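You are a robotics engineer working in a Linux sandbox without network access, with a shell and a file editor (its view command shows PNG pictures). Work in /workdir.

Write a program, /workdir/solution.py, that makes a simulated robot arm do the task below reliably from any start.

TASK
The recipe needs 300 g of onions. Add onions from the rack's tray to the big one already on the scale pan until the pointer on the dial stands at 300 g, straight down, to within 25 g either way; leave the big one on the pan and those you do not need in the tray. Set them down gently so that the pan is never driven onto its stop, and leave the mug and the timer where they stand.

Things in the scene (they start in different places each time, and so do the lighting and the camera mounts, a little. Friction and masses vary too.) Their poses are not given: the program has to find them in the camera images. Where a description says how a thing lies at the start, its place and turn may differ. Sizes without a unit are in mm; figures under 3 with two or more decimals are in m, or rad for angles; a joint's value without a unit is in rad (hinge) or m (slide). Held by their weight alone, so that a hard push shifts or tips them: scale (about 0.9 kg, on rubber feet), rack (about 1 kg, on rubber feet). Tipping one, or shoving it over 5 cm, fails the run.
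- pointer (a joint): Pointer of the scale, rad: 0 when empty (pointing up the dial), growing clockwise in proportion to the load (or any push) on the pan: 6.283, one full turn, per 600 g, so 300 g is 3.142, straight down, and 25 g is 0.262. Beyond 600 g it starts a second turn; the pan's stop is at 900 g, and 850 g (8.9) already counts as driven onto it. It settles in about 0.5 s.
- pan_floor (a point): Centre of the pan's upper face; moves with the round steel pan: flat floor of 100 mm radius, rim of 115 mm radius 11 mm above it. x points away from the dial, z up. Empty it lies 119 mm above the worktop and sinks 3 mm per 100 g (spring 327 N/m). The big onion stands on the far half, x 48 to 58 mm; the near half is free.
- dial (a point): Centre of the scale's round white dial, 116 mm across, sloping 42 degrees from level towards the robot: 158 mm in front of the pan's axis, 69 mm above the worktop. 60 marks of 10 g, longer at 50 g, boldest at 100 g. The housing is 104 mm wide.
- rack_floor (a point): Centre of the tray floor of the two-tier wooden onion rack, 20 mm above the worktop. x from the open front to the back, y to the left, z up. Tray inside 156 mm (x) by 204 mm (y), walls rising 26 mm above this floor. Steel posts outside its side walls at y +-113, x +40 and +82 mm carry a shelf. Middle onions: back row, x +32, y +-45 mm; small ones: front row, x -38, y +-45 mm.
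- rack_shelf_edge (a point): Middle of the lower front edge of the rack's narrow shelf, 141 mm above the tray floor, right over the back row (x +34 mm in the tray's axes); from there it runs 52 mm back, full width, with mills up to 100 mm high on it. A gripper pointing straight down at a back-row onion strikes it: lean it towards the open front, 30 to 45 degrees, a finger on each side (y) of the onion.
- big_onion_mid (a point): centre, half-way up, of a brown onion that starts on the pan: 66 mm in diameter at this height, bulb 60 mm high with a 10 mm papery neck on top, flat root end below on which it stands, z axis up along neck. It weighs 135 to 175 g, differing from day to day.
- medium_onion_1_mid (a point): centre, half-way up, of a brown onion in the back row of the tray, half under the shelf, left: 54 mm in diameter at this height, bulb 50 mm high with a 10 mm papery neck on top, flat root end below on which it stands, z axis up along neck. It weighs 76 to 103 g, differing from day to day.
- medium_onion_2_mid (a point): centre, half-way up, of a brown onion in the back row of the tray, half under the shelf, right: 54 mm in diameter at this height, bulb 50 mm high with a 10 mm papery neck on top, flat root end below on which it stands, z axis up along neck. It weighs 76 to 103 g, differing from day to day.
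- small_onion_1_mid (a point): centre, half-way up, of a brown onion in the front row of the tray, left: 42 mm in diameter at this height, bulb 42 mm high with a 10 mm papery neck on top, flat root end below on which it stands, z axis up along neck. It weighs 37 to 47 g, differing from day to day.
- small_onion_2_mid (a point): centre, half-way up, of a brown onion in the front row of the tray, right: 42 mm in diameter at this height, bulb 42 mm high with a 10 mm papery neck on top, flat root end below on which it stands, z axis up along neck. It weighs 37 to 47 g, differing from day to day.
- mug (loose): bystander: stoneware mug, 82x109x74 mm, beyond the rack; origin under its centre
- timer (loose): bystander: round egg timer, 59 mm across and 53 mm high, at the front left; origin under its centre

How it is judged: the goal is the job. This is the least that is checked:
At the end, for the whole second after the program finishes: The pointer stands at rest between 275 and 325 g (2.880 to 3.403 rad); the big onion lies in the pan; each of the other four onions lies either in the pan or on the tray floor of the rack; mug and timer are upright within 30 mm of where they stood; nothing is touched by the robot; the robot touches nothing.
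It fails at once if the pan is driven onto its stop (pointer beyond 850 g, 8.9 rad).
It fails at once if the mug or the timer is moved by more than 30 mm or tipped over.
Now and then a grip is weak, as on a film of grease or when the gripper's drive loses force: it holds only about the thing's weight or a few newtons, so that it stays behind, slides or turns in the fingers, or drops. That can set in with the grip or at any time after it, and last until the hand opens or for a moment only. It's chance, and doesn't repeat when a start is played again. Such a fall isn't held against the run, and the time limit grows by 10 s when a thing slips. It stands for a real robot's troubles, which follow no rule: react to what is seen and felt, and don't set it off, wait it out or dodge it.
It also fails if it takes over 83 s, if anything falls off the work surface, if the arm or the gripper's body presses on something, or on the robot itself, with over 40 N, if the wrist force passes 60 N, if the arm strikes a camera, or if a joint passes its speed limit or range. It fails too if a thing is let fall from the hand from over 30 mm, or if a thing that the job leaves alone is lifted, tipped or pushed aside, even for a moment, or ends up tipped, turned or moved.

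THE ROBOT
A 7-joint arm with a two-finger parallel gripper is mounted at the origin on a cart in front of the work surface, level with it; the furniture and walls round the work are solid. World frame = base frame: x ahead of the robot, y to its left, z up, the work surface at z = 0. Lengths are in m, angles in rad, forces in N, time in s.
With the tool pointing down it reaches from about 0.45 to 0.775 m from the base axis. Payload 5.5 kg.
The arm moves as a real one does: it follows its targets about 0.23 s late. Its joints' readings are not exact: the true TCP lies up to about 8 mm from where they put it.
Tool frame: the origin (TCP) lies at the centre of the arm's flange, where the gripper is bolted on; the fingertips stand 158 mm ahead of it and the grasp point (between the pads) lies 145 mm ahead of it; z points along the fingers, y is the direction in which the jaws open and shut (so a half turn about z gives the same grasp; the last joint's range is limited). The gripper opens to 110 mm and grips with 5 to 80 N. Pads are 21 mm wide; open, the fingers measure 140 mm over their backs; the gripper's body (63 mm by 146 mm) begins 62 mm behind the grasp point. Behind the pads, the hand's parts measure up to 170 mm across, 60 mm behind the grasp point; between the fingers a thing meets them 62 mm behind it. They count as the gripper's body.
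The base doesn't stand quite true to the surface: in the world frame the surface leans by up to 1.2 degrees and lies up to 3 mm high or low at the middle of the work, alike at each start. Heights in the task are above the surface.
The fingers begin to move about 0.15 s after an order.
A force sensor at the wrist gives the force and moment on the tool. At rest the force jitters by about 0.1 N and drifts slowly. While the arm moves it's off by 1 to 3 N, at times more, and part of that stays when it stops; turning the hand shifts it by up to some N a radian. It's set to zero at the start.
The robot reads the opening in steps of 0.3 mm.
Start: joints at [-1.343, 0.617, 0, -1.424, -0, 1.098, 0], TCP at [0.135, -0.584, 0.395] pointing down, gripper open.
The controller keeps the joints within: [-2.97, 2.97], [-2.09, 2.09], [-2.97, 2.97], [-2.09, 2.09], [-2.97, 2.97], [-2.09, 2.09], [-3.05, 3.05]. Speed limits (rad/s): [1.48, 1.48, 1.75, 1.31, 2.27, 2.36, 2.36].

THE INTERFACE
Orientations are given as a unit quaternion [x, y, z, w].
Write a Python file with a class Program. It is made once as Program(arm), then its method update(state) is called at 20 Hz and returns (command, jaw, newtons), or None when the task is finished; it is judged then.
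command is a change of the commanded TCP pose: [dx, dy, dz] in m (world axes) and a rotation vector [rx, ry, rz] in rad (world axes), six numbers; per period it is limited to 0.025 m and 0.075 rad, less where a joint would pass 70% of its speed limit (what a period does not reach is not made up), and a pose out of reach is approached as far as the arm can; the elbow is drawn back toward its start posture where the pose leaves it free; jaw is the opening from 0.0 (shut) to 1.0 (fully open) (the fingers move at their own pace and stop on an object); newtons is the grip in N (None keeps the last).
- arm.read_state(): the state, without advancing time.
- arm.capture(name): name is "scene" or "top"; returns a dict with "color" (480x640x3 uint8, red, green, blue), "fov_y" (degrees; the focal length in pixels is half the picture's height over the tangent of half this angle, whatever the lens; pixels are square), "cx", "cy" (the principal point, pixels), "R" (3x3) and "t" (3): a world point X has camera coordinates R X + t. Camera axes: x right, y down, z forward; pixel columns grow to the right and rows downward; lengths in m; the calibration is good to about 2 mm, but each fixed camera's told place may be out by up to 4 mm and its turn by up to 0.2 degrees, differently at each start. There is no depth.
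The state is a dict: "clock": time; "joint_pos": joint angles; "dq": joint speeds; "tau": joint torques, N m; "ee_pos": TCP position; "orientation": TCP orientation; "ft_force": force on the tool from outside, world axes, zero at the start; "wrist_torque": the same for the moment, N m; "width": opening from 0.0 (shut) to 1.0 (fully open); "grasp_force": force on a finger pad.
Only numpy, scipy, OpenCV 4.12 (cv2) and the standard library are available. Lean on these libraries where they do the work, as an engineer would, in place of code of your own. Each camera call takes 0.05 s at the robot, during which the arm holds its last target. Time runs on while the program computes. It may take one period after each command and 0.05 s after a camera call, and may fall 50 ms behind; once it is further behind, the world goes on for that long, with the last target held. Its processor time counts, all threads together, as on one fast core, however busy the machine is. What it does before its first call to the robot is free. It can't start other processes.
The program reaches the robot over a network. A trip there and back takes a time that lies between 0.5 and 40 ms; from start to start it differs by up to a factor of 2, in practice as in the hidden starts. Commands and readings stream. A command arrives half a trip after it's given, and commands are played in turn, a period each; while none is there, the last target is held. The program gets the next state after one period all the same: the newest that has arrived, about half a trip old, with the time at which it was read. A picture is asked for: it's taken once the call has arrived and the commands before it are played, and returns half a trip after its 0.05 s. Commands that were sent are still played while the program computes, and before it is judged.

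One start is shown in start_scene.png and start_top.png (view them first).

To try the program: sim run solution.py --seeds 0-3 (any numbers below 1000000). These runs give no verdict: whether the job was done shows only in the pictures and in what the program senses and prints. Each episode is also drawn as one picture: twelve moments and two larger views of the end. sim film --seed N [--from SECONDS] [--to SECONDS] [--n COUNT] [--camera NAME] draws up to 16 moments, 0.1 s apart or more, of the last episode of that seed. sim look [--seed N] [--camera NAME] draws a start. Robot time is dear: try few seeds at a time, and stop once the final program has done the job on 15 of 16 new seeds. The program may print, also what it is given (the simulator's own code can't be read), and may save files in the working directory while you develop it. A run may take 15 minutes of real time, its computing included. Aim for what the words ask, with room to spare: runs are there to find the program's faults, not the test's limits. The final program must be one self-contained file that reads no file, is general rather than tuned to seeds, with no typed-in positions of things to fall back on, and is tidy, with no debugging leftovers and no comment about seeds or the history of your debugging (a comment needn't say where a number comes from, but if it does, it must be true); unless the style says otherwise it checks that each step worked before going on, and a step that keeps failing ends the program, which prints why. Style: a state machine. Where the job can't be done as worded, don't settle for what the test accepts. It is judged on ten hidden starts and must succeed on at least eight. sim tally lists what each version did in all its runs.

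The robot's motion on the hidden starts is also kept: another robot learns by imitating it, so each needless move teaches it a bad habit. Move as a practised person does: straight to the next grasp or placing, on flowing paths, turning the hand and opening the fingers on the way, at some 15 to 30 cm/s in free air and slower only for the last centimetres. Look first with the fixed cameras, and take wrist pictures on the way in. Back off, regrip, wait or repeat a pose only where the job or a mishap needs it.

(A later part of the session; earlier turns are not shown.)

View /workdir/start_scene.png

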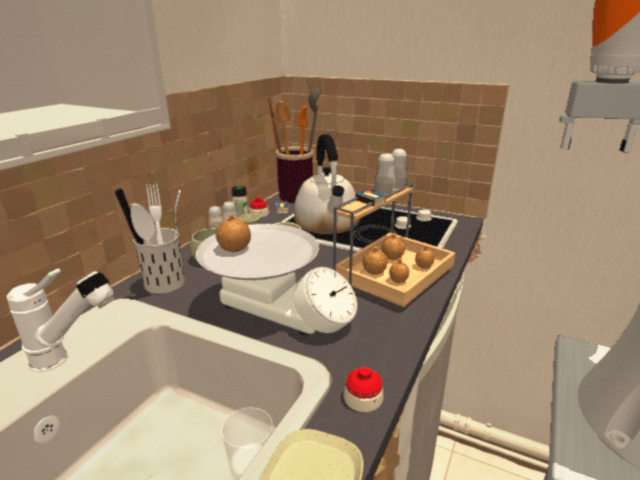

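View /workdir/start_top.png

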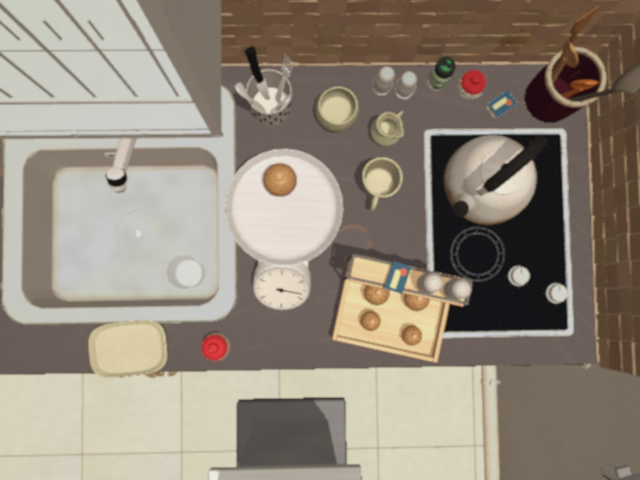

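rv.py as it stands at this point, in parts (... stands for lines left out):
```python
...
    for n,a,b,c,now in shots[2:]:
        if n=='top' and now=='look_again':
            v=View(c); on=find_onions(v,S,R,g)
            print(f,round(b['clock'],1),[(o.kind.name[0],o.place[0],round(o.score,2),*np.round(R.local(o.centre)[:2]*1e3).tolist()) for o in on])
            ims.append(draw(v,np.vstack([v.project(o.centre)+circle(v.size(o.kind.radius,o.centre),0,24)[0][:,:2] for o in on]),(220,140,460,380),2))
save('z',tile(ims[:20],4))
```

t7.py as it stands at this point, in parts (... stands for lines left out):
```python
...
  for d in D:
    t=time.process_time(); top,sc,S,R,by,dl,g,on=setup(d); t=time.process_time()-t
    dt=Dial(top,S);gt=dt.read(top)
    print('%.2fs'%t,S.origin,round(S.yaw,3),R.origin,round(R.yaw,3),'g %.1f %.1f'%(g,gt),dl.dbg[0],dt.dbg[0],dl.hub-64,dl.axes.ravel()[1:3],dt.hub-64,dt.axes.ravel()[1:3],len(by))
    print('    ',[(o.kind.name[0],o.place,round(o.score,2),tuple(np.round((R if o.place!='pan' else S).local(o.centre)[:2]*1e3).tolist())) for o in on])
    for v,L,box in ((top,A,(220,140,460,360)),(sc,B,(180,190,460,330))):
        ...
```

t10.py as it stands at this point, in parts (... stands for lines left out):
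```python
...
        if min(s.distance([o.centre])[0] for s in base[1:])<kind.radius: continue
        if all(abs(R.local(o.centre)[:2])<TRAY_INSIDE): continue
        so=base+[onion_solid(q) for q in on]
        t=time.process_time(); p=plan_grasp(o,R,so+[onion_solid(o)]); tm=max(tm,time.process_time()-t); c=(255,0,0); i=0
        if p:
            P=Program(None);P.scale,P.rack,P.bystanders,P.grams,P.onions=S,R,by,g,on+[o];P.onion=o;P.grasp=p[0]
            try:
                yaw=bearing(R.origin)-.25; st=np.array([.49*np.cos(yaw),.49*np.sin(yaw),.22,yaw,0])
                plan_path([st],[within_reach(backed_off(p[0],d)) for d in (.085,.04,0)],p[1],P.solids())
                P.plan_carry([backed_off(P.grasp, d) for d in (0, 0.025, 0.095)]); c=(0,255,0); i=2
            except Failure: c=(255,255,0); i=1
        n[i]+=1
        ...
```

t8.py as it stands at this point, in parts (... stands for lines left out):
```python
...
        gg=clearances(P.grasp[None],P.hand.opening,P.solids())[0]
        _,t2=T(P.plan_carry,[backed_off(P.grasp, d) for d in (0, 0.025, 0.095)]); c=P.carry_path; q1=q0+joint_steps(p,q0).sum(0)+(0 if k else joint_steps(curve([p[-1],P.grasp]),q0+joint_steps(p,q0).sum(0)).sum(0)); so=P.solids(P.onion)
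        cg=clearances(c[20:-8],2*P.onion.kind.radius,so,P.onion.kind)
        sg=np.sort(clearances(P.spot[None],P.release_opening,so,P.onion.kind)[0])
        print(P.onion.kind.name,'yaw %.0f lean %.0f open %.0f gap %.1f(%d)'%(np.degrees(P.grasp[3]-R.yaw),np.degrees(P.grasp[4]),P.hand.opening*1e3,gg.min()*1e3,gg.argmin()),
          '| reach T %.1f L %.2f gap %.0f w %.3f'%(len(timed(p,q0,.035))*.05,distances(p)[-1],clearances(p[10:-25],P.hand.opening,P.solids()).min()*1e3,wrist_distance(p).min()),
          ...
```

```bash
cd /workdir; python3 - <<'E'
import pickle,glob,numpy as np
for f in sorted(glob.glob('ex/r*.pkl')):
    log,_=pickle.load(open(f,'rb')); out=[]; w=[]
    for n,st,*_ in log:
        if n in('carry','set_down'): w.append(st['width']*110)
        elif w: out.append((round(w[0],1),round(min(w)-w[0],1),round(max(w)-w[0],1))); w=[]
    print(f,np.array(out).tolist())
E
python3 - <<'E'
from ed import *
rep('''    place: str                    # "pan", "tray" or "worktop"
''','''    place: str                    # "pan", "tray" or "worktop"
    clearly_seen: bool = True
''')
rep("ring).clip(0.35)","ring).clip(0.45)")
rep("        if score < 0.55:\n","        if score < 0.5:\n")
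rep('''floor + kind.mid_height), place))
        onions[-1].score = score
        for other in scores.values():
            cv2.circle(other, np.rint(pixel).astype(int), int(top.size(kind.radius + 0.012, onions[-1].centre)), 0, -1)''',
'''floor + kind.mid_height), place, score > 0.72))
        taken = int(top.size(kind.radius + 0.012, onions[-1].centre))
        for other in scores.values():
            cv2.circle(other, np.rint(pixel).astype(int), taken, 0, -1)''')
rep('''        self.dbg = (angle + np.array([slope_alone, slope_from_hub])) * 300 / np.pi, rays.max()
''','')
rep("KINDS = (BIG, MEDIUM, SMALL)\n",'''KINDS = (BIG, MEDIUM, SMALL)
ONION_COUNT = sum(kind.count for kind in KINDS)


@dataclass(frozen=True)
class GraspSearch:
    turns: tuple                  # degrees from the usual heading
    leans: tuple                  # degrees from the usual lean
    short: float                  # how far the grasp point stops short of the onion's centre
    least_gap: float


# The usual grasp first, then all headings and leans, lastly with the fingertips.
GRASP_SEARCHES = (GraspSearch((-10, 0, 10), (-5, 0, 5), 0.0, 0.003),
                  GraspSearch(tuple(range(-90, 91, 15)), tuple(range(-30, 31, 15)), 0.0, 0.003),
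                  GraspSearch(tuple(range(-96, 97, 8)), tuple(range(-42, 36, 7)), 0.005, 0.0))
''')
between("def plan_grasp","def plan_placing",'''def plan_grasp(onion, search, rack, solids):
    """The pose and the opening that take the onion with most room, or None if there is no room."""
    under_shelf = onion.place == "tray" and rack.local(onion.centre)[0] > 0
    heading = rack.yaw if onion.place == "tray" else bearing(onion.centre)
    lean = np.radians(32 if under_shelf else 10)
    poses = grid(*onion.centre + [0, 0, 0.001], heading + np.radians(search.turns), lean + np.radians(search.leans))
    poses = within_reach(backed_off(poses, search.short))
    usable = ((wrist_distance(poses) < FARTHEST_WRIST) & (abs(poses[:, 4]) < MOST_LEAN)
              & (abs(poses[:, 4] * np.sin(poses[:, 3] - bearing(poses))) < MOST_SIDE_LEAN))
    if not usable.any():
        return None
    poses = poses[usable]
    way_in = [backed_off(poses, d) for d in np.linspace(0, 0.75 * straight_way(onion), 4)]
    options = []
    for play in (0.010, 0.013, 0.016, 0.021, 0.028):
        opening = 2 * onion.kind.radius + play
        gaps = clearances(within_reach(np.vstack(way_in)), opening, solids).reshape(4, len(poses), -1).min(0)
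        cost = crowding(gaps) + 0.4 * abs(poses[:, 3] - heading) + 0.8 * abs(poses[:, 4] - lean)
        options += [(cost[i], opening, i) for i in np.flatnonzero(gaps.min(1) > search.least_gap)]
    if not options:
        return None
    _, opening, best = min(options)
    return poses[best], opening


def straight_way(onion):
    """How far from the onion the hand moves along its fingers: further where it lies low between things."""
    return 0.16 if onion.place == "worktop" else 0.09


''')
rep("MOST_SIDE_LEAN = 0.45                                         # keeps the wrist over the work","MOST_LEAN, MOST_SIDE_LEAN = 0.85, 0.45                        # keep the wrist off the surroundings")
rep("[0, 0.025, 0.05, 0.08, 0.12, 0.18]):","[0, 0.025, 0.05, 0.08, 0.12, 0.18, 0.25]):")
rep("    if best[2] < 0:","    if best[2] < -0.002:")
rep('''    def follow(self, path, end_speed=CREEP_SPEED, check=lambda: None):
        force = self.state["ft_force"]
        for pose in timed(path, self.state["joint_pos"], end_speed):
            check()
''','''    def follow(self, path, end_speed=CREEP_SPEED, adjust=lambda pose: pose):
        """Move along the path, stopping at a bump. `adjust` sees each pose before it is sent."""
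        force = self.state["ft_force"]
        for pose in timed(path, self.state["joint_pos"], end_speed):
''')
rep('''                raise Mishap("the hand bumped into something")
            yield self.command(pose)''','''                raise Mishap("the hand bumped into something")
            yield self.command(adjust(pose))''')
between("    def choose(self):","    def sight_hand",'''    def choose(self):
        """An onion that fell on the worktop, else the biggest that cannot overshoot, nearest the scale."""
        if self.grams > HIGHEST:
            raise Failure(f"there is too much on the pan: {self.grams:.0f} g")
        strays = [onion for onion in self.onions if onion.place == "worktop"]
        if self.grams >= ENOUGH and not strays:
            if len(self.onions) < ONION_COUNT:
                raise Failure(f"the dial shows {self.grams:.0f} g, but not every onion can be found")
            return State.DONE
        for kind in (MEDIUM, SMALL):
            if self.grams + kind.heaviest > HIGHEST:
                continue
            onions = [onion for onion in strays or self.onions if onion.kind is kind and onion.place != "pan"]
            onions = [onion for onion in onions if onion.clearly_seen] or onions
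            onions.sort(key=lambda onion: np.linalg.norm(onion.centre - self.scale.origin))
            for search, onion in itertools.product(GRASP_SEARCHES, onions):
                if plan := plan_grasp(onion, search, self.rack, self.solids()):
                    self.onion, (self.grasp, self.hand.opening) = onion, plan
                    yield self.hand.command(self.hand.pose)
                    return State.REACH
        raise Failure("the onion on the worktop cannot be put on the pan" if strays
                      else f"no suitable onion can be grasped, the dial shows {self.grams:.0f} g")

    def reach(self):
        """Go to the onion; the first time only to just short of it."""
        way_in = (straight_way(self.onion), 0.04, 0) if self.hand_sighted else (0.11, 0.06)
        path = plan_path([self.hand.pose], [within_reach(backed_off(self.grasp, d)) for d in way_in],
                         self.hand.opening, self.solids())
        yield from self.hand.follow(path)
        return State.GRIP if self.hand_sighted else State.SIGHT_HAND

''')
between("    def grip(self):","    def set_down",'''    def grip(self):
        """Shut the fingers, planning the way to the pan meanwhile. A weak grip is taken afresh."""
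        hand, kind = self.hand, self.onion.kind
        if not (yield from hand.wait(1.0, lambda: np.linalg.norm(hand.position() - self.grasp[:3]) < 0.004)):
            raise Mishap("the hand did not get to the onion")
        opening, hand.opening = hand.opening, 0.0
        yield hand.command(hand.pose)
        self.update_pan()
        self.plan_carry([backed_off(self.grasp, d) for d in (0, 0.025, straight_way(self.onion))])
        firm = yield from hand.wait(0.7, lambda: hand.state["grasp_force"] > 0.8 * GRIP_FORCE)
        self.held_width = hand.width()
        if not -0.008 < self.held_width - 2 * kind.radius < 0.014:
            raise Mishap(f"the fingers shut to {self.held_width * 1000:.0f} mm on the {kind.name} onion")
        if not firm:
            self.note_failure("the grip is weak")
            yield from hand.open_to(opening)
            return State.GRIP
        self.holding = True
        return State.CARRY

    def carry(self):
        """Take the onion to just over the pan; higher if it slides to the fingertips on the way."""
        extra = 0.0

        def allow_for_sliding(pose):
            nonlocal extra
            self.check_hold()
            if extra or abs(self.hand.width() - self.held_width) > 0.0012:
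                extra = min(extra + 0.004, MOST_SLIDE)
            return pose + [0, 0, extra, 0, 0]

        yield from self.hand.follow(self.carry_path, adjust=allow_for_sliding)
        return State.SET_DOWN

''')
rep("    # -- states\n",'''    def update_pan(self):
        """Onions set on the pan may have rolled: take their places from a new picture if it shows them all."""
        known = [onion for onion in self.onions if onion.place == "pan"]
        if len(known) > 1:
            seen = [onion for onion in self.find_onions() if onion.place == "pan"]
            if len(seen) == len(known):
                self.onions = [onion for onion in self.onions if onion.place != "pan"] + seen

    def plan_carry(self, leaving):
        kind, solids = self.onion.kind, self.solids(without=self.onion)
        height = pan_floor(self.grams) + kind.mid_height + self.grasp[2] - self.onion.centre[2]
        added = sum(onion.place == "pan" and onion.kind is not BIG for onion in self.onions)
        self.spot = plan_placing(kind, added, max(self.grasp[4], 0), height, self.scale, solids)
        self.carry_path = plan_path(leaving, [self.spot + [0, 0, up, 0, 0] for up in (0.05, 0.008)],
                                    2 * kind.radius, solids, kind)

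    # -- states
''')
rep("def plan_placing(kind, number, lean, height, opening, scale, solids):","def plan_placing(kind, number, lean, height, scale, solids):")
rep('''    cost = (crowding(clearances(poses, opening, solids, kind)) + 0.6 * abs(turns)''','''    cost = (crowding(clearances(poses, 2 * kind.radius + RELEASE_PLAY, solids, kind)) + 0.6 * abs(turns)''')
rep("GRIP_FORCE, BUMP_FORCE = 20.0, 12.0\n","GRIP_FORCE, BUMP_FORCE = 20.0, 12.0\nRELEASE_PLAY = 0.014                                          # opening beyond the onion's width\nMOST_SLIDE = 0.022                                            # of an onion that stays in the fingers\n")
rep("    def solids(self, without=None):",'''    def find_onions(self):
        return find_onions(self.view("top"), self.scale, self.rack, self.grams)

    def solids(self, without=None):''')
rep('''    def view(self, name):''','''    def note_failure(self, why):
        self.report(why)
        self.failures += 1
        if self.failures > MAX_FAILURES:
            raise Failure(f"{self.failures} tries in a row went wrong")

    def view(self, name):''')
rep('''            except Mishap as mishap:
                self.report(f"{state.name}: {mishap}")
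                self.failures += 1
                state = State.RECOVER''','''            except Mishap as mishap:
                self.mishap, state = f"{state.name}: {mishap}", State.RECOVER''')
rep('''    def follow(self''','''    def open_to(self, opening):
        self.opening = opening
        if not (yield from self.wait(1.5, lambda: self.width() > opening - 0.004)):
            raise Mishap("the fingers did not open")

    def follow(self''')
between("    def release(self):","    def weigh",'''    def release(self):
        hand = self.hand
        self.holding = False
        self.onion.centre, self.onion.place = self.spot[:3], "pan"
        yield from hand.open_to(max(self.held_width, 2 * self.onion.kind.radius) + RELEASE_PLAY)
        yield from hand.withdraw()
        return State.WEIGH

''')
rep('''            yield self.command(adjust(pose))
''','''            yield self.command(adjust(pose))

    def withdraw(self):
        """Draw the fingers back until they are clear of an onion between them."""
        yield from self.follow(curve([self.pose, backed_off(self.pose, 0.06)]), end_speed=0.08)
''')
import ed
i=ed.s.index("    def recover(self):")
ed.s=ed.s[:i]+'''    def recover(self):
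        """Come to rest. Carry on with an onion that is still held; else open and draw the fingers clear."""
        hand = self.hand
        yield from hand.wait(0.5)
        hand.take_stock()
        self.note_failure(self.mishap)
        if self.holding:
            self.check_hold()
            self.plan_carry([hand.pose, backed_off(hand.pose, 0.04)])
            return State.CARRY
        yield from hand.open_to(max(hand.width(), 2 * self.onion.kind.radius + RELEASE_PLAY))
        if clearances(hand.pose[None], hand.opening, self.solids()).min() < 0.012:
            yield from hand.withdraw()
        return State.LOOK_AGAIN

    def look_again(self):
        """Find the onions afresh once they lie still, moving aside if the arm may hide one."""
        hand = self.hand
        self.onions = self.find_onions()
        if sum(onion.clearly_seen for onion in self.onions) < ONION_COUNT:
            yaw = bearing(self.rack.origin) - 0.25
            aside = np.array([0.49 * np.cos(yaw), 0.49 * np.sin(yaw), 0.22, yaw, 0])
            if np.linalg.norm(hand.pose - aside) > 0.02:
                path = plan_path([hand.pose], [aside], hand.opening, self.solids())
                yield from hand.follow(path, end_speed=0.08)
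        for _ in range(12):
            yield from hand.wait(0.25)
            earlier, self.onions = self.onions, self.find_onions()
            if all(any(np.linalg.norm(onion.centre - other.centre) < 0.0015 for other in earlier)
                   for onion in self.onions):
                break
        self.grams = yield from self.steady_reading()
        self.report(", ".join(f"{onion.kind.name}: {onion.place}" for onion in self.onions))
        return State.CHOOSE
'''
done()
E
sed -i "s/round(o.score,2)/o.clearly_seen/;s/,dl.dbg\[0\],dt.dbg\[0\]//" t7.py rv.py
sed -i "s/p=plan_grasp(o,R,so+\[onion_solid(o)\])/p=next(filter(None,(plan_grasp(o,g_,R,so+[onion_solid(o)]) for g_ in GRASP_SEARCHES)),None)/;s/(.085,.04,0)/(.16,.04,0)/;s/0.025, 0.095/0.025, 0.16/" t10.py
sed -i "s/P.release_opening/2*P.onion.kind.radius+.014/;s/0.025, 0.095/0.025, 0.09/;s/(0.085,/(0.09,/" t8.py
OMP_NUM_THREADS=1 OPENBLAS_NUM_THREADS=1 python3 t10.py; sim run grab.py --seeds 100-123 | tail -1; python3 t7.py | grep '^  ' | tail -24 | cut -c1-200;  python3 t8.py | grep -v '^-\|^ ' | cut -c1-190
```

```text
ex/r0.5576.pkl [[52.6, 0.0, 7.9], [52.6, 0.0, 0.0], [41.0, -0.3, 0.0], [40.6, 0.0, 0.0]]
ex/r0.5656.pkl [[52.6, 0.0, 0.0], [40.6, 0.0, 0.0], [40.6, 0.0, 0.0]]
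ex/r0.5672.pkl [[52.6, 0.0, 0.0], [40.6, 0.0, 0.0]]
ex/r0.5691.pkl [[52.6, 0.0, 7.9]]
ex/r0.5732.pkl [[52.3, 0.0, 0.0], [40.6, 0.0, 0.0], [40.6, 0.0, 0.0]]
ex/r0.5738.pkl [[52.6, 0.0, 0.0], [41.0, -0.3, 0.0]]
ex/r0.5789.pkl [[52.6, 0.0, 0.0], [40.6, 0.0, 7.9], [42.8, 0.0, 0.0]]
ex/r0.5802.pkl [[52.6, 0.0, 0.0], [40.6, -1.2, 7.9]]
ex/r0.5844.pkl [[52.3, 0.0, 0.0], [40.6, 0.0, 0.0]]
ex/r0.5888.pkl [[52.6, -0.3, 7.9], [52.6, 0.0, 0.0], [41.0, -0.3, 0.0]]
ex/r0.5937.pkl [[52.3, 0.0, 0.0], [41.0, -0.3, 0.0]]
ex/r0.5974.pkl [[52.6, 0.0, 0.0], [40.6, 0.0, 0.0]]
5 [21, 2, 34] 0.52
3 [31, 1, 34] 0.58
0 [14, 0, 39] 0.59
2 [25, 2, 31] 0.46
4 [15, 2, 36] 0.55
9 [35, 1, 39] 0.54
24 run
     [('b', 'pan', True, (58.0, -7.0)), ('s', 'tray', True, (-33.0, 42.0)), ('s', 'tray', True, (-36.0, -45.0)), ('m', 'tray', True, (37.0, 45.0)), ('m', 'tray', True, (38.0, -49.0))]
     [('m', 'tray', True, (35.0, 48.0)), ('m', 'tray', True, (33.0, -49.0)), ('b', 'pan', True, (55.0, -2.0)), ('s', 'tray', True, (-39.0, -45.0)), ('s', 'tray', True, (-39.0, 41.0))]
     [('b', 'pan', True, (58.0, -9.0)), ('s', 'tray', True, (-36.0, 45.0)), ('s', 'tray', True, (-32.0, -42.0)), ('m', 'tray', True, (33.0, -46.0)), ('m', 'tray', True, (34.0, 41.0))]
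     [('s', 'tray', True, (-32.0, -42.0)), ('s', 'tray', True, (-31.0, 50.0)), ('b', 'pan', True, (55.0, -10.0)), ('m', 'tray', True, (41.0, -44.0)), ('m', 'tray', True, (36.0, 47.0))]
     [('b', 'pan', True, (54.0, 14.0)), ('s', 'tray', True, (-32.0, -44.0)), ('s', 'tray', True, (-36.0, 43.0)), ('m', 'tray', True, (36.0, 48.0)), ('m', 'tray', True, (32.0, -46.0))]
     [('s', 'tray', True, (-40.0, 49.0)), ('b', 'pan', True, (50.0, 15.0)), ('s', 'tray', True, (-35.0, -41.0)), ('m', 'tray', True, (31.0, -46.0)), ('m', 'tray', True, (28.0, 43.0))]
     [('s', 'tray', True, (-39.0, -46.0)), ('b', 'pan', True, (53.0, -7.0)), ('s', 'tray', True, (-34.0, 45.0)), ('m', 'tray', True, (31.0, 44.0)), ('m', 'tray', True, (34.0, -46.0))]
     [('b', 'pan', True, (50.0, -15.0)), ('m', 'tray', True, (39.0, 41.0)), ('m', 'tray', True, (36.0, -46.0)), ('s', 'tray', True, (-43.0, -50.0)), ('s', 'tray', True, (-43.0, 42.0))]
     [('m', 'tray', True, (33.0, 41.0)), ('s', 'tray', True, (-39.0, -42.0)), ('s', 'tray', True, (-42.0, 46.0)), ('b', 'pan', True, (53.0, 7.0)), ('m', 'tray', True, (32.0, -46.0))]
     [('m', 'tray', True, (40.0, -49.0)), ('b', 'pan', True, (52.0, 20.0)), ('s', 'tray', True, (-34.0, -48.0)), ('m', 'tray', True, (36.0, 43.0)), ('s', 'tray', True, (-37.0, 41.0))]
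     [('b', 'pan', True, (50.0, -0.0)), ('s', 'tray', True, (-33.0, 48.0)), ('m', 'tray', True, (33.0, -44.0)), ('s', 'tray', True, (-39.0, -45.0)), ('m', 'tray', True, (29.0, 47.0))]
     [('b', 'pan', True, (50.0, -12.0)), ('m', 'tray', True, (29.0, 45.0)), ('s', 'tray', True, (-32.0, -41.0)), ('m', 'tray', True, (31.0, -43.0)), ('s', 'tray', True, (-32.0, 47.0))]
     [('b', 'pan', True, (48.0, 3.0)), ('m', 'tray', True, (39.0, 45.0)), ('s', 'tray', True, (-37.0, -48.0)), ('m', 'tray', True, (30.0, -45.0)), ('s', 'tray', True, (-41.0, 41.0))]
     [('b', 'pan', True, (48.0, 8.0)), ('s', 'tray', True, (-34.0, 43.0)), ('m', 'tray', True, (38.0, -42.0)), ('s', 'tray', True, (-42.0, -49.0)), ('m', 'tray', True, (32.0, 41.0))]
     [('s', 'tray', True, (-41.0, 43.0)), ('b', 'pan', True, (49.0, -2.0)), ('s', 'tray', True, (-33.0, -51.0)), ('m', 'tray', True, (34.0, -43.0)), ('m', 'tray', True, (33.0, 41.0))]
     [('s', 'tray', True, (-36.0, 47.0)), ('s', 'tray', True, (-40.0, -46.0)), ('m', 'tray', True, (40.0, -50.0)), ('m', 'tray', True, (35.0, 42.0)), ('b', 'pan', True, (57.0, -15.0))]
     [('s', 'tray', True, (-34.0, 46.0)), ('s', 'tray', True, (-43.0, -47.0)), ('b', 'pan', True, (51.0, 3.0)), ('m', 'tray', True, (37.0, -44.0)), ('m', 'tray', True, (38.0, 49.0))]
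     [('b', 'pan', True, (50.0, 3.0)), ('m', 'tray', True, (35.0, -47.0)), ('s', 'tray', True, (-32.0, 42.0)), ('m', 'tray', True, (29.0, 48.0)), ('s', 'tray', True, (-42.0, -46.0))]
     [('b', 'pan', True, (48.0, -5.0)), ('s', 'tray', True, (-42.0, 41.0)), ('s', 'tray', True, (-38.0, -42.0)), ('m', 'tray', True, (37.0, -46.0)), ('m', 'tray', True, (32.0, 42.0))]
     [('b', 'pan', True, (51.0, 18.0)), ('m', 'tray', True, (33.0, -43.0)), ('m', 'tray', True, (35.0, 46.0)), ('s', 'tray', True, (-30.0, 48.0)), ('s', 'tray', True, (-36.0, -47.0))]
     [('s', 'tray', True, (-34.0, -43.0)), ('s', 'tray', True, (-43.0, 43.0)), ('b', 'pan', True, (56.0, 7.0)), ('m', 'tray', True, (32.0, 44.0)), ('m', 'tray', True, (35.0, -47.0))]
     [('b', 'pan', True, (50.0, -18.0)), ('m', 'tray', True, (39.0, 44.0)), ('m', 'tray', True, (37.0, -47.0)), ('s', 'tray', True, (-36.0, -44.0)), ('s', 'tray', True, (-35.0, 44.0))]
     [('b', 'pan', True, (48.0, 10.0)), ('s', 'tray', True, (-44.0, -45.0)), ('m', 'tray', True, (32.0, -45.0)), ('s', 'tray', True, (-35.0, 44.0)), ('m', 'tray', True, (33.0, 47.0))]
     [('b', 'pan', True, (56.0, 19.0)), ('m', 'tray', True, (38.0, 42.0)), ('m', 'tray', True, (39.0, -48.0)), ('s', 'tray', True, (-40.0, 42.0)), ('s', 'tray', True, (-40.0, -50.0))]
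medium yaw 0 lean 37 open 67 gap 6.6(21) | reach T 2.8 L 0.59 gap 84 w 0.427 | carry T 2.2 L 0.43 zmax 0.185 gap 23(21) w 0.429 | spot [-27.  36.] 13 [-1. 17. 18.] 0.02 0.01 0.11
small yaw 0 lean 10 open 63 gap 7.9(1) | reach T 2.1 L 0.38 gap 31 w 0.438 | carry T 2.1 L 0.36 zmax 0.173 gap 26(5) w 0.457 | spot [-63. -18.] 24 [ 1. 17. 18.] 0.02 0.01 0.02
small yaw 0 lean 10 open 63 gap 7.9(1) | reach T 2.4 L 0.43 gap 46 w 0.449 | carry T 2.5 L 0.50 zmax 0.247 gap 29(5) w 0.484 | spot [ -0. -54.] 6 [ 1. 11. 17.] 0.02 0.05 0.12
medium yaw 0 lean 32 open 67 gap 6.6(21) | reach T 2.9 L 0.62 gap 73 w 0.427 | carry T 2.0 L 0.35 zmax 0.186 gap 18(10) w 0.431 | spot [-27.  36.] 1 [-1. 19. 19.] 0.01 0.0 0.04
small yaw 0 lean 10 open 63 gap 7.9(1) | reach T 2.0 L 0.32 gap 23 w 0.442 | carry T 1.8 L 0.29 zmax 0.174 gap 19(10) w 0.480 | spot [-63. -18.] 11 [ 1.  9. 18.] 0.01 0.01 0.01
small yaw 0 lean 10 open 63 gap 7.9(1) | reach T 2.1 L 0.34 gap 34 w 0.484 | carry T 2.2 L 0.42 zmax 0.208 gap 23(19) w 0.485 | spot [ -9. -45.] -6 [ 1. 12. 14.] 0.01 0.0 0.07
medium yaw 0 lean 32 open 67 gap 6.6(19) | reach T 3.2 L 0.65 gap 60 w 0.427 | carry T 2.1 L 0.37 zmax 0.200 gap 21(10) w 0.455 | spot [-27.  36.] 13 [-1. 17. 18.] 0.02 0.01 0.05
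small yaw 0 lean 10 open 63 gap 7.9(1) | reach T 1.9 L 0.31 gap 25 w 0.485 | carry T 2.0 L 0.28 zmax 0.174 gap 22(10) w 0.504 | spot [-63. -18.] 24 [ 1. 17. 18.] 0.02 0.01 0.02
small yaw 0 lean 10 open 63 gap 7.9(1) | reach T 2.0 L 0.34 gap 37 w 0.488 | carry T 2.1 L 0.36 zmax 0.173 gap 21(5) w 0.489 | spot [ -0. -45.] 6 [ 1. 14. 14.] 0.02 0.01 0.02
medium yaw 0 lean 32 open 64 gap 5.1(18) | reach T 2.8 L 0.58 gap 57 w 0.427 | carry T 2.1 L 0.36 zmax 0.186 gap 23(5) w 0.431 | spot [-27.  36.] 3 [-1. 19. 19.] 0.02 0.01 0.03
small yaw 0 lean 10 open 58 gap 7.9(1) | reach T 2.0 L 0.32 gap 24 w 0.441 | carry T 1.9 L 0.29 zmax 0.174 gap 22(10) w 0.446 | spot [-63. -18.] 13 [ 1. 10. 18.] 0.02 0.01 0.02
small yaw 0 lean 10 open 63 gap 7.9(1) | reach T 2.1 L 0.35 gap 26 w 0.449 | carry T 2.3 L 0.44 zmax 0.208 gap 19(20) w 0.450 | spot [ -9. -45.] -4 [ 1. 12. 17.] 0.02 0.01 0.13
medium yaw 0 lean 32 open 64 gap 5.1(21) | reach T 3.2 L 0.65 gap 65 w 0.427 | carry T 2.1 L 0.37 zmax 0.186 gap 22(10) w 0.447 | spot [-27.  36.] 13 [-1. 17. 18.] 0.02 0.01 0.04
small yaw 0 lean 10 open 58 gap 7.9(1) | reach T 2.0 L 0.32 gap 25 w 0.483 | carry T 2.0 L 0.29 zmax 0.173 gap 20(10) w 0.508 | spot [-63. -18.] 24 [ 1. 17. 18.] 0.02 0.01 0.02
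small yaw 0 lean 10 open 63 gap 7.9(1) | reach T 2.1 L 0.36 gap 41 w 0.486 | carry T 2.2 L 0.40 zmax 0.173 gap 16(17) w 0.479 | spot [ -0. -54.] 5 [ 1. 11. 17.] 0.01 0.0 0.05
medium yaw 0 lean 32 open 64 gap 5.1(20) | reach T 3.0 L 0.62 gap 52 w 0.427 | carry T 2.1 L 0.39 zmax 0.186 gap 24(5) w 0.431 | spot [-27.  36.] 11 [-1. 17. 17.] 0.02 0.01 0.03
small yaw 0 lean 10 open 63 gap 7.9(1) | reach T 2.1 L 0.35 gap 29 w 0.454 | carry T 2.0 L 0.33 zmax 0.173 gap 26(10) w 0.456 | spot [-63. -18.] 22 [ 1. 15. 17.] 0.02 0.01 0.02
small yaw 0 lean 10 open 70 gap 7.9(1) | reach T 2.2 L 0.39 gap 39 w 0.438 | carry T 2.5 L 0.45 zmax 0.191 gap 19(17) w 0.439 | spot [ -0. -54.] 3 [ 1. 11. 17.] 0.01 0.01 0.11
medium yaw 0 lean 28 open 67 gap 6.6(21) | reach T 2.8 L 0.58 gap 60 w 0.427 | carry T 2.1 L 0.38 zmax 0.187 gap 20(5) w 0.430 | spot [-27.  45.] 2 [-1. 11. 19.] 0.02 0.01 0.06
small yaw 0 lean 10 open 63 gap 7.9(1) | reach T 2.1 L 0.34 gap 28 w 0.432 | carry T 2.0 L 0.32 zmax 0.173 gap 21(5) w 0.434 | spot [-63. -18.] 11 [ 1. 14. 18.] 0.02 0.01 0.04
small yaw 0 lean 10 open 63 gap 7.9(1) | reach T 2.2 L 0.38 gap 30 w 0.429 | carry T 2.5 L 0.49 zmax 0.247 gap 22(5) w 0.434 | spot [ -0. -54.] 8 [ 1. 11. 17.] 0.03 0.09 0.19
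medium yaw 10 lean 32 open 67 gap 6.6(19) | reach T 3.0 L 0.64 gap 80 w 0.427 | carry T 2.1 L 0.37 zmax 0.200 gap 18(10) w 0.437 | spot [-27.  36.] 5 [-1. 18. 18.] 0.02 0.01 0.08
small yaw 0 lean 10 open 58 gap 7.9(1) | reach T 2.2 L 0.38 gap 23 w 0.434 | carry T 2.0 L 0.35 zmax 0.174 gap 24(10) w 0.503 | spot [-63. -18.] 15 [ 1. 12. 18.] 0.04 0.01 0.02
small yaw 30 lean 25 open 70 gap 7.4(1) | reach T 1.8 L 0.27 gap 26 w 0.453 | carry T 2.0 L 0.28 zmax 0.181 gap 28(15) w 0.454 | spot [ -9. -54.] -3 [ 1. 11. 12.] 0.1 0.01 0.03
medium yaw 0 lean 32 open 64 gap 5.1(18) | reach T 2.9 L 0.62 gap 88 w 0.427 | carry T 2.1 L 0.39 zmax 0.186 gap 20(5) w 0.430 | spot [-27.  36.] 12 [-1. 17. 18.] 0.02 0.01 0.05
small yaw 0 lean 10 open 63 gap 7.9(1) | reach T 2.1 L 0.36 gap 32 w 0.455 | carry T 2.0 L 0.33 zmax 0.174 gap 27(10) w 0.475 | spot [-63. -18.] 23 [ 1. 16. 18.] 0.02 0.01 0.03
small yaw 0 lean 10 open 63 gap 7.9(1) | reach T 2.2 L 0.40 gap 43 w 0.476 | carry T 2.5 L 0.49 zmax 0.247 gap 25(5) w 0.495 | spot [ -0. -45.] 5 [ 1. 13. 16.] 0.02 0.03 0.19
medium yaw 0 lean 32 open 64 gap 5.1(22) | reach T 2.8 L 0.59 gap 89 w 0.427 | carry T 2.2 L 0.43 zmax 0.186 gap 25(18) w 0.430 | spot [-27.  36.] 4 [-1. 19. 19.] 0.02 0.01 0.07
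small yaw 0 lean 10 open 58 gap 7.9(1) | reach T 2.2 L 0.39 gap 31 w 0.437 | carry T 2.1 L 0.36 zmax 0.174 gap 21(5) w 0.451 | spot [-63. -18.] 15 [ 1. 11. 18.] 0.02 0.02 0.04
small yaw 0 lean 10 open 70 gap 7.9(1) | reach T 2.4 L 0.45 gap 23 w 0.489 | carry T 2.5 L 0.50 zmax 0.247 gap 20(5) w 0.490 | spot [ -9. -54.] -3 [ 1. 11. 15.] 0.02 0.17 0.19
medium yaw 0 lean 32 open 64 gap 5.1(20) | reach T 2.8 L 0.60 gap 88 w 0.427 | carry T 2.2 L 0.43 zmax 0.186 gap 25(5) w 0.429 | spot [-27.  36.] 12 [-1. 17. 19.] 0.02 0.01 0.09
small yaw 0 lean 10 open 58 gap 7.9(1) | reach T 2.2 L 0.38 gap 28 w 0.458 | carry T 2.1 L 0.35 zmax 0.174 gap 23(5) w 0.473 | spot [-63. -18.] 23 [ 1. 16. 18.] 0.02 0.01 0.02
small yaw 0 lean 10 open 63 gap 7.9(1) | reach T 2.4 L 0.43 gap 44 w 0.467 | carry T 2.5 L 0.51 zmax 0.247 gap 27(5) w 0.506 | spot [ -0. -54.] 4 [ 1. 11. 17.] 0.01 0.05 0.15
medium yaw 0 lean 32 open 67 gap 6.6(18) | reach T 2.8 L 0.59 gap 52 w 0.427 | carry T 2.1 L 0.40 zmax 0.186 gap 24(18) w 0.430 | spot [-27.  36.] 14 [-1. 17. 18.] 0.01 0.0 0.02
small yaw 0 lean 10 open 63 gap 7.9(1) | reach T 2.1 L 0.35 gap 25 w 0.443 | carry T 2.0 L 0.32 zmax 0.174 gap 24(10) w 0.451 | spot [-63. -18.] 25 [ 1. 17. 18.] 0.01 0.0 0.02
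small yaw 0 lean 10 open 63 gap 7.9(1) | reach T 2.2 L 0.38 gap 42 w 0.436 | carry T 2.2 L 0.42 zmax 0.173 gap 20(18) w 0.436 | spot [ -0. -54.] 6 [ 1. 11. 17.] 0.01 0.0 0.02
medium yaw 10 lean 32 open 64 gap 5.1(20) | reach T 3.0 L 0.65 gap 84 w 0.430 | carry T 2.1 L 0.37 zmax 0.186 gap 19(10) w 0.453 | spot [-27.  36.] 12 [-1. 17. 18.] 0.01 0.0 0.04
small yaw 0 lean 10 open 63 gap 7.9(1) | reach T 2.0 L 0.33 gap 29 w 0.481 | carry T 1.9 L 0.31 zmax 0.183 gap 29(19) w 0.523 | spot [-63. -18.] 22 [ 1. 16. 17.] 0.01 0.01 0.02
small yaw 0 lean 10 open 63 gap 7.9(1) | reach T 2.1 L 0.36 gap 37 w 0.521 | carry T 2.1 L 0.37 zmax 0.173 gap 17(5) w 0.525 | spot [ -0. -45.] 4 [ 1. 14. 16.] 0.02 0.0 0.03
medium yaw 0 lean 32 open 64 gap 5.1(17) | reach T 2.9 L 0.62 gap 81 w 0.427 | carry T 2.1 L 0.37 zmax 0.186 gap 19(10) w 0.431 | spot [-27.  36.] 5 [-1. 18. 19.] 0.02 0.0 0.03
small yaw 0 lean 10 open 63 gap 7.9(1) | reach T 2.0 L 0.34 gap 24 w 0.437 | carry T 1.9 L 0.30 zmax 0.173 gap 21(10) w 0.470 | spot [-63. -18.] 15 [ 1. 11. 18.] 0.02 0.01 0.02
small yaw 0 lean 10 open 63 gap 7.9(1) | reach T 2.1 L 0.36 gap 38 w 0.480 | carry T 2.2 L 0.41 zmax 0.191 gap 18(20) w 0.482 | spot [ -9. -45.] -3 [ 1. 12. 17.] 0.02 0.0 0.07
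medium yaw 0 lean 32 open 67 gap 6.6(22) | reach T 2.8 L 0.58 gap 64 w 0.427 | carry T 2.1 L 0.38 zmax 0.186 gap 21(5) w 0.431 | spot [-27.  36.] 3 [-1. 18. 19.] 0.02 0.01 0.05
small yaw 0 lean 10 open 63 gap 7.9(1) | reach T 2.0 L 0.33 gap 30 w 0.435 | carry T 1.9 L 0.31 zmax 0.174 gap 20(5) w 0.443 | spot [-63.  -9.] 14 [ 1.  8. 18.] 0.02 0.01 0.02
small yaw 0 lean 10 open 63 gap 7.9(1) | reach T 2.1 L 0.38 gap 46 w 0.436 | carry T 2.4 L 0.48 zmax 0.248 gap 19(5) w 0.450 | spot [ -0. -54.] 11 [ 1. 12. 17.] 0.02 0.06 0.14
medium yaw 0 lean 32 open 64 gap 5.1(18) | reach T 2.8 L 0.60 gap 90 w 0.427 | carry T 2.3 L 0.43 zmax 0.186 gap 24(15) w 0.429 | spot [-27.  36.] 13 [-1. 17. 19.] 0.02 0.01 0.07
small yaw 0 lean 10 open 58 gap 7.9(1) | reach T 2.2 L 0.38 gap 25 w 0.462 | carry T 2.1 L 0.35 zmax 0.174 gap 23(5) w 0.485 | spot [-63. -18.] 24 [ 1. 17. 18.] 0.02 0.01 0.02
small yaw 0 lean 10 open 63 gap 7.9(1) | reach T 2.4 L 0.43 gap 44 w 0.470 | carry T 2.5 L 0.50 zmax 0.248 gap 25(5) w 0.516 | spot [ -0. -54.] 5 [ 1. 11. 16.] 0.02 0.06 0.16
medium yaw 0 lean 32 open 64 gap 5.1(22) | reach T 2.8 L 0.60 gap 66 w 0.427 | carry T 2.2 L 0.41 zmax 0.186 gap 22(5) w 0.430 | spot [-27.  36.] 12 [-1. 17. 18.] 0.02 0.0 0.05
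small yaw 0 lean 10 open 63 gap 7.9(1) | reach T 2.1 L 0.37 gap 27 w 0.449 | carry T 2.0 L 0.35 zmax 0.174 gap 21(5) w 0.452 | spot [-63. -18.] 23 [ 1. 16. 18.] 0.02 0.01 0.02
small yaw 0 lean 10 open 63 gap 7.9(1) | reach T 2.3 L 0.41 gap 39 w 0.450 | carry T 2.5 L 0.51 zmax 0.248 gap 30(6) w 0.460 | spot [ -0. -54.] 5 [ 1. 11. 17.] 0.02 0.02 0.18
medium yaw 0 lean 32 open 67 gap 6.6(21) | reach T 2.8 L 0.58 gap 90 w 0.427 | carry T 2.3 L 0.43 zmax 0.186 gap 24(17) w 0.429 | spot [-27.  45.] 6 [-1. 10. 18.] 0.02 0.01 0.09
small yaw 0 lean 10 open 58 gap 7.9(1) | reach T 2.2 L 0.38 gap 23 w 0.439 | carry T 2.1 L 0.36 zmax 0.173 gap 27(5) w 0.456 | spot [-63. -18.] 15 [ 1. 16. 17.] 0.02 0.01 0.03
small yaw 0 lean 10 open 70 gap 7.9(1) | reach T 2.4 L 0.45 gap 27 w 0.499 | carry T 2.5 L 0.50 zmax 0.248 gap 22(5) w 0.500 | spot [  0. -54.] -3 [ 1. 12. 16.] 0.02 0.17 0.19
medium yaw 0 lean 32 open 67 gap 6.6(21) | reach T 2.9 L 0.62 gap 72 w 0.427 | carry T 2.1 L 0.40 zmax 0.186 gap 20(5) w 0.431 | spot [-27.  36.] 10 [-1. 18. 18.] 0.02 0.01 0.09
small yaw 0 lean 10 open 63 gap 7.9(1) | reach T 2.1 L 0.36 gap 28 w 0.438 | carry T 2.0 L 0.33 zmax 0.173 gap 20(5) w 0.448 | spot [-63. -18.] 20 [ 1. 15. 18.] 0.02 0.01 0.03
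small yaw 0 lean 10 open 63 gap 7.9(1) | reach T 2.2 L 0.41 gap 46 w 0.435 | carry T 2.5 L 0.49 zmax 0.230 gap 22(5) w 0.449 | spot [ -0. -54.] 2 [ 1. 11. 13.] 0.02 0.08 0.2
medium yaw 0 lean 37 open 67 gap 6.6(19) | reach T 3.0 L 0.62 gap 75 w 0.427 | carry T 2.1 L 0.39 zmax 0.185 gap 21(10) w 0.441 | spot [-27.  36.] 8 [-1. 18. 18.] 0.02 0.01 0.03
small yaw 0 lean 10 open 63 gap 7.9(1) | reach T 2.0 L 0.34 gap 23 w 0.462 | carry T 1.9 L 0.31 zmax 0.173 gap 22(10) w 0.529 | spot [-63. -18.] 18 [ 1. 13. 17.] 0.03 0.01 0.02
small yaw 0 lean 10 open 58 gap 7.9(1) | reach T 2.1 L 0.38 gap 44 w 0.520 | carry T 2.1 L 0.39 zmax 0.173 gap 24(21) w 0.524 | spot [ -9. -54.] -0 [ 1. 11. 16.] 0.02 0.01 0.02
medium yaw 0 lean 32 open 67 gap 6.6(16) | reach T 2.8 L 0.60 gap 88 w 0.427 | carry T 2.3 L 0.44 zmax 0.186 gap 26(17) w 0.430 | spot [-27.  36.] 10 [-1. 18. 18.] 0.02 0.01 0.11
small yaw 0 lean 10 open 58 gap 7.9(1) | reach T 2.2 L 0.39 gap 24 w 0.482 | carry T 2.1 L 0.36 zmax 0.173 gap 29(10) w 0.493 | spot [-63. -18.] 21 [ 1. 15. 17.] 0.02 0.01 0.03
small yaw 0 lean 10 open 63 gap 7.9(1) | reach T 2.4 L 0.42 gap 37 w 0.497 | carry T 2.5 L 0.50 zmax 0.248 gap 20(5) w 0.527 | spot [  0. -54.] 2 [ 1. 11. 17.] 0.02 0.02 0.16
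medium yaw 0 lean 32 open 67 gap 6.6(22) | reach T 3.0 L 0.64 gap 81 w 0.427 | carry T 2.1 L 0.37 zmax 0.187 gap 22(10) w 0.452 | spot [-27.  36.] 10 [-1. 18. 19.] 0.02 0.01 0.03
small yaw 0 lean 10 open 63 gap 7.9(1) | reach T 2.0 L 0.33 gap 20 w 0.489 | carry T 1.9 L 0.30 zmax 0.174 gap 21(10) w 0.517 | spot [-63. -18.] 20 [ 1. 15. 18.] 0.02 0.01 0.02
small yaw 0 lean 10 open 58 gap 7.9(1) | reach T 2.1 L 0.37 gap 44 w 0.522 | carry T 2.2 L 0.40 zmax 0.173 gap 18(22) w 0.516 | spot [ -0. -45.] 3 [ 1. 13. 17.] 0.02 0.01 0.04
medium yaw 0 lean 32 open 64 gap 5.1(21) | reach T 2.8 L 0.58 gap 83 w 0.427 | carry T 2.1 L 0.38 zmax 0.186 gap 22(18) w 0.431 | spot [-27.  36.] 5 [-1. 18. 19.] 0.02 0.01 0.13
small yaw 0 lean 10 open 58 gap 7.9(1) | reach T 2.1 L 0.34 gap 31 w 0.438 | carry T 1.9 L 0.32 zmax 0.174 gap 21(5) w 0.454 | spot [-63. -18.] 16 [ 1. 12. 18.] 0.02 0.01 0.02
small yaw 0 lean 10 open 63 gap 7.9(1) | reach T 2.2 L 0.38 gap 19 w 0.461 | carry T 2.5 L 0.48 zmax 0.247 gap 20(5) w 0.471 | spot [ -0. -54.] 13 [ 1. 12. 17.] 0.01 0.04 0.12
medium yaw 0 lean 32 open 67 gap 6.6(18) | reach T 2.8 L 0.58 gap 92 w 0.427 | carry T 2.1 L 0.39 zmax 0.186 gap 22(20) w 0.429 | spot [-27.  36.] 4 [-1. 19. 19.] 0.02 0.01 0.14
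small yaw 0 lean 10 open 58 gap 7.9(1) | reach T 2.1 L 0.34 gap 22 w 0.454 | carry T 1.9 L 0.32 zmax 0.174 gap 25(10) w 0.483 | spot [-63. -18.] 14 [ 1. 11. 18.] 0.01 0.0 0.02
small yaw 0 lean 10 open 70 gap 7.9(1) | reach T 2.1 L 0.38 gap 47 w 0.479 | carry T 2.3 L 0.43 zmax 0.191 gap 15(20) w 0.499 | spot [ -9. -45.] -3 [ 1. 12. 14.] 0.02 0.03 0.13
medium yaw 0 lean 36 open 67 gap 6.6(19) | reach T 2.8 L 0.58 gap 68 w 0.427 | carry T 2.1 L 0.38 zmax 0.185 gap 25(21) w 0.430 | spot [-27.  45.] 2 [-1. 11. 18.] 0.02 0.01 0.06
small yaw 0 lean 10 open 63 gap 7.9(1) | reach T 2.1 L 0.34 gap 26 w 0.432 | carry T 1.9 L 0.31 zmax 0.173 gap 27(10) w 0.439 | spot [-63. -18.] 11 [ 1. 14. 17.] 0.02 0.01 0.03
small yaw 0 lean 10 open 58 gap 7.9(1) | reach T 2.1 L 0.38 gap 45 w 0.437 | carry T 2.5 L 0.48 zmax 0.247 gap 25(5) w 0.452 | spot [ -0. -54.] 8 [ 1. 11. 14.] 0.02 0.03 0.18
medium yaw 10 lean 32 open 64 gap 5.1(21) | reach T 3.0 L 0.66 gap 78 w 0.440 | carry T 2.1 L 0.37 zmax 0.199 gap 18(10) w 0.457 | spot [-27.  36.] 7 [-1. 18. 18.] 0.02 0.01 0.08
small yaw 0 lean 10 open 58 gap 7.9(1) | reach T 2.1 L 0.38 gap 22 w 0.460 | carry T 2.0 L 0.35 zmax 0.173 gap 24(10) w 0.519 | spot [-63. -18.] 17 [ 1. 13. 17.] 0.04 0.01 0.02
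small yaw 30 lean 25 open 70 gap 7.4(1) | reach T 1.8 L 0.27 gap 25 w 0.467 | carry T 1.9 L 0.28 zmax 0.180 gap 27(19) w 0.468 | spot [ -9. -54.] -1 [ 1. 11. 14.] 0.11 0.01 0.03
medium yaw 0 lean 32 open 67 gap 6.6(21) | reach T 2.9 L 0.62 gap 74 w 0.427 | carry T 2.1 L 0.36 zmax 0.186 gap 21(10) w 0.433 | spot [-27.  36.] 3 [-1. 19. 19.] 0.02 0.01 0.03
small yaw 0 lean 10 open 63 gap 7.9(1) | reach T 2.0 L 0.32 gap 21 w 0.474 | carry T 1.9 L 0.29 zmax 0.174 gap 21(10) w 0.487 | spot [-63. -18.] 13 [ 1. 10. 18.] 0.03 0.01 0.02
small yaw 0 lean 10 open 58 gap 7.4(2) | reach T 2.1 L 0.35 gap 29 w 0.494 | carry T 2.4 L 0.44 zmax 0.208 gap 21(17) w 0.494 | spot [ -0. -45.] 11 [ 1. 13. 14.] 0.02 0.01 0.14
medium yaw 0 lean 32 open 70 gap 8.1(20) | reach T 2.8 L 0.59 gap 72 w 0.427 | carry T 2.1 L 0.38 zmax 0.186 gap 23(5) w 0.431 | spot [-27.  36.] 2 [-1. 19. 19.] 0.02 0.01 0.05
small yaw 0 lean 10 open 63 gap 7.9(1) | reach T 2.0 L 0.33 gap 22 w 0.458 | carry T 1.9 L 0.31 zmax 0.174 gap 22(5) w 0.463 | spot [-63. -18.] 13 [ 1. 10. 18.] 0.02 0.01 0.03
small yaw 0 lean 10 open 63 gap 7.9(1) | reach T 2.2 L 0.37 gap 24 w 0.467 | carry T 2.5 L 0.48 zmax 0.248 gap 21(5) w 0.471 | spot [  0. -54.] 10 [ 1. 11. 16.] 0.02 0.06 0.19
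medium yaw 0 lean 32 open 64 gap 5.1(18) | reach T 2.8 L 0.59 gap 67 w 0.427 | carry T 2.1 L 0.36 zmax 0.186 gap 22(10) w 0.430 | spot [-27.  36.] 5 [-1. 18. 19.] 0.01 0.0 0.02
small yaw 0 lean 10 open 63 gap 7.9(1) | reach T 2.0 L 0.32 gap 21 w 0.427 | carry T 1.9 L 0.30 zmax 0.174 gap 22(10) w 0.437 | spot [-63. -18.] 15 [ 1. 11. 18.] 0.01 0.0 0.01
small yaw 0 lean 10 open 58 gap 7.9(1) | reach T 2.1 L 0.36 gap 42 w 0.437 | carry T 2.2 L 0.42 zmax 0.191 gap 18(14) w 0.438 | spot [ -9. -45.] -3 [ 1. 12. 16.] 0.01 0.0 0.05
medium yaw 0 lean 32 open 64 gap 5.1(22) | reach T 2.8 L 0.60 gap 71 w 0.427 | carry T 2.1 L 0.37 zmax 0.185 gap 17(5) w 0.431 | spot [-27.  36.] 8 [-1. 18. 18.] 0.02 0.01 0.1
small yaw 0 lean 10 open 63 gap 7.9(1) | reach T 2.0 L 0.33 gap 24 w 0.453 | carry T 1.9 L 0.31 zmax 0.173 gap 26(10) w 0.458 | spot [-63. -18.] 19 [ 1. 14. 17.] 0.02 0.0 0.02
small yaw 0 lean 10 open 63 gap 7.9(1) | reach T 2.1 L 0.38 gap 46 w 0.440 | carry T 2.4 L 0.48 zmax 0.247 gap 23(6) w 0.451 | spot [  0. -54.] 15 [ 1. 12. 17.] 0.02 0.01 0.12
medium yaw 0 lean 32 open 67 gap 6.6(23) | reach T 3.0 L 0.63 gap 82 w 0.427 | carry T 2.1 L 0.38 zmax 0.199 gap 27(5) w 0.436 | spot [-27.  36.] 8 [-1. 18. 19.] 0.02 0.01 0.06
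small yaw 0 lean 10 open 63 gap 7.9(1) | reach T 2.0 L 0.32 gap 21 w 0.455 | carry T 1.8 L 0.30 zmax 0.174 gap 22(10) w 0.496 | spot [-63. -18.] 18 [ 1. 13. 18.] 0.02 0.01 0.02
small yaw 0 lean 10 open 63 gap 7.9(1) | reach T 2.1 L 0.35 gap 37 w 0.506 | carry T 2.1 L 0.37 zmax 0.173 gap 16(20) w 0.507 | spot [ -9. -45.] 1 [ 1. 12. 14.] 0.02 0.0 0.02
medium yaw 0 lean 32 open 67 gap 6.6(18) | reach T 2.8 L 0.58 gap 89 w 0.427 | carry T 2.4 L 0.44 zmax 0.178 gap 19(10) w 0.429 | spot [-27.  36.] 12 [-1. 17. 18.] 0.02 0.01 0.1
small yaw 0 lean 10 open 58 gap 7.9(1) | reach T 2.2 L 0.40 gap 20 w 0.453 | carry T 2.1 L 0.38 zmax 0.173 gap 30(10) w 0.468 | spot [-63. -18.] 23 [ 1. 16. 17.] 0.01 0.01 0.03
small yaw 0 lean 10 open 63 gap 7.9(1) | reach T 2.5 L 0.45 gap 23 w 0.475 | carry T 2.6 L 0.52 zmax 0.248 gap 22(5) w 0.502 | spot [ -0. -54.] 4 [ 1. 11. 17.] 0.02 0.1 0.15
medium yaw 0 lean 32 open 67 gap 6.6(20) | reach T 2.8 L 0.59 gap 68 w 0.427 | carry T 2.1 L 0.39 zmax 0.186 gap 27(5) w 0.431 | spot [-27.  36.] 4 [-1. 18. 19.] 0.01 0.0 0.03
small yaw 0 lean 10 open 63 gap 7.9(1) | reach T 2.1 L 0.35 gap 29 w 0.446 | carry T 2.0 L 0.33 zmax 0.174 gap 28(10) w 0.449 | spot [-63. -18.] 14 [ 1. 11. 18.] 0.01 0.0 0.02
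small yaw 0 lean 10 open 63 gap 7.9(1) | reach T 2.2 L 0.39 gap 43 w 0.451 | carry T 2.5 L 0.49 zmax 0.248 gap 31(5) w 0.462 | spot [ -0. -54.] -4 [ 1. 12. 15.] 0.01 0.01 0.13
medium yaw 0 lean 36 open 67 gap 6.6(19) | reach T 2.8 L 0.60 gap 66 w 0.427 | carry T 2.1 L 0.36 zmax 0.185 gap 22(21) w 0.430 | spot [-27.  36.] 7 [-1. 18. 18.] 0.02 0.01 0.03
small yaw 0 lean 10 open 63 gap 7.9(1) | reach T 2.0 L 0.32 gap 23 w 0.430 | carry T 1.9 L 0.29 zmax 0.173 gap 23(10) w 0.448 | spot [-63. -18.] 18 [ 1. 13. 17.] 0.01 0.0 0.01
small yaw 0 lean 10 open 63 gap 7.9(1) | reach T 2.1 L 0.35 gap 31 w 0.445 | carry T 2.2 L 0.42 zmax 0.192 gap 14(21) w 0.445 | spot [ -9. -45.] 0 [ 1. 11. 13.] 0.01 0.0 0.1
medium yaw 0 lean 32 open 64 gap 5.1(20) | reach T 2.9 L 0.62 gap 75 w 0.435 | carry T 2.1 L 0.39 zmax 0.186 gap 21(10) w 0.462 | spot [-27.  36.] 12 [-1. 17. 18.] 0.01 0.0 0.02
small yaw 0 lean 10 open 63 gap 7.9(1) | reach T 2.1 L 0.36 gap 35 w 0.482 | carry T 1.9 L 0.32 zmax 0.173 gap 22(10) w 0.525 | spot [-63. -18.] 23 [ 1. 16. 18.] 0.01 0.01 0.01
small yaw 0 lean 10 open 63 gap 7.9(1) | reach T 2.2 L 0.39 gap 45 w 0.510 | carry T 2.2 L 0.40 zmax 0.173 gap 28(10) w 0.516 | spot [ -0. -54.] 4 [ 1. 11. 16.] 0.01 0.0 0.01
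medium yaw 0 lean 30 open 70 gap 6.2(4) | reach T 2.8 L 0.59 gap 51 w 0.427 | carry T 2.2 L 0.43 zmax 0.186 gap 24(5) w 0.430 | spot [-27.  36.] 11 [-1. 17. 18.] 0.02 0.01 0.07
small yaw 0 lean 10 open 63 gap 7.9(1) | reach T 2.1 L 0.38 gap 23 w 0.434 | carry T 2.1 L 0.35 zmax 0.173 gap 28(5) w 0.434 | spot [-63. -18.] 22 [ 1. 16. 17.] 0.01 0.0 0.02
small yaw 0 lean 10 open 58 gap 7.9(1) | reach T 2.4 L 0.42 gap 20 w 0.434 | carry T 2.6 L 0.51 zmax 0.230 gap 22(5) w 0.434 | spot [ -0. -54.] 4 [ 1. 11. 17.] 0.01 0.04 0.12
```

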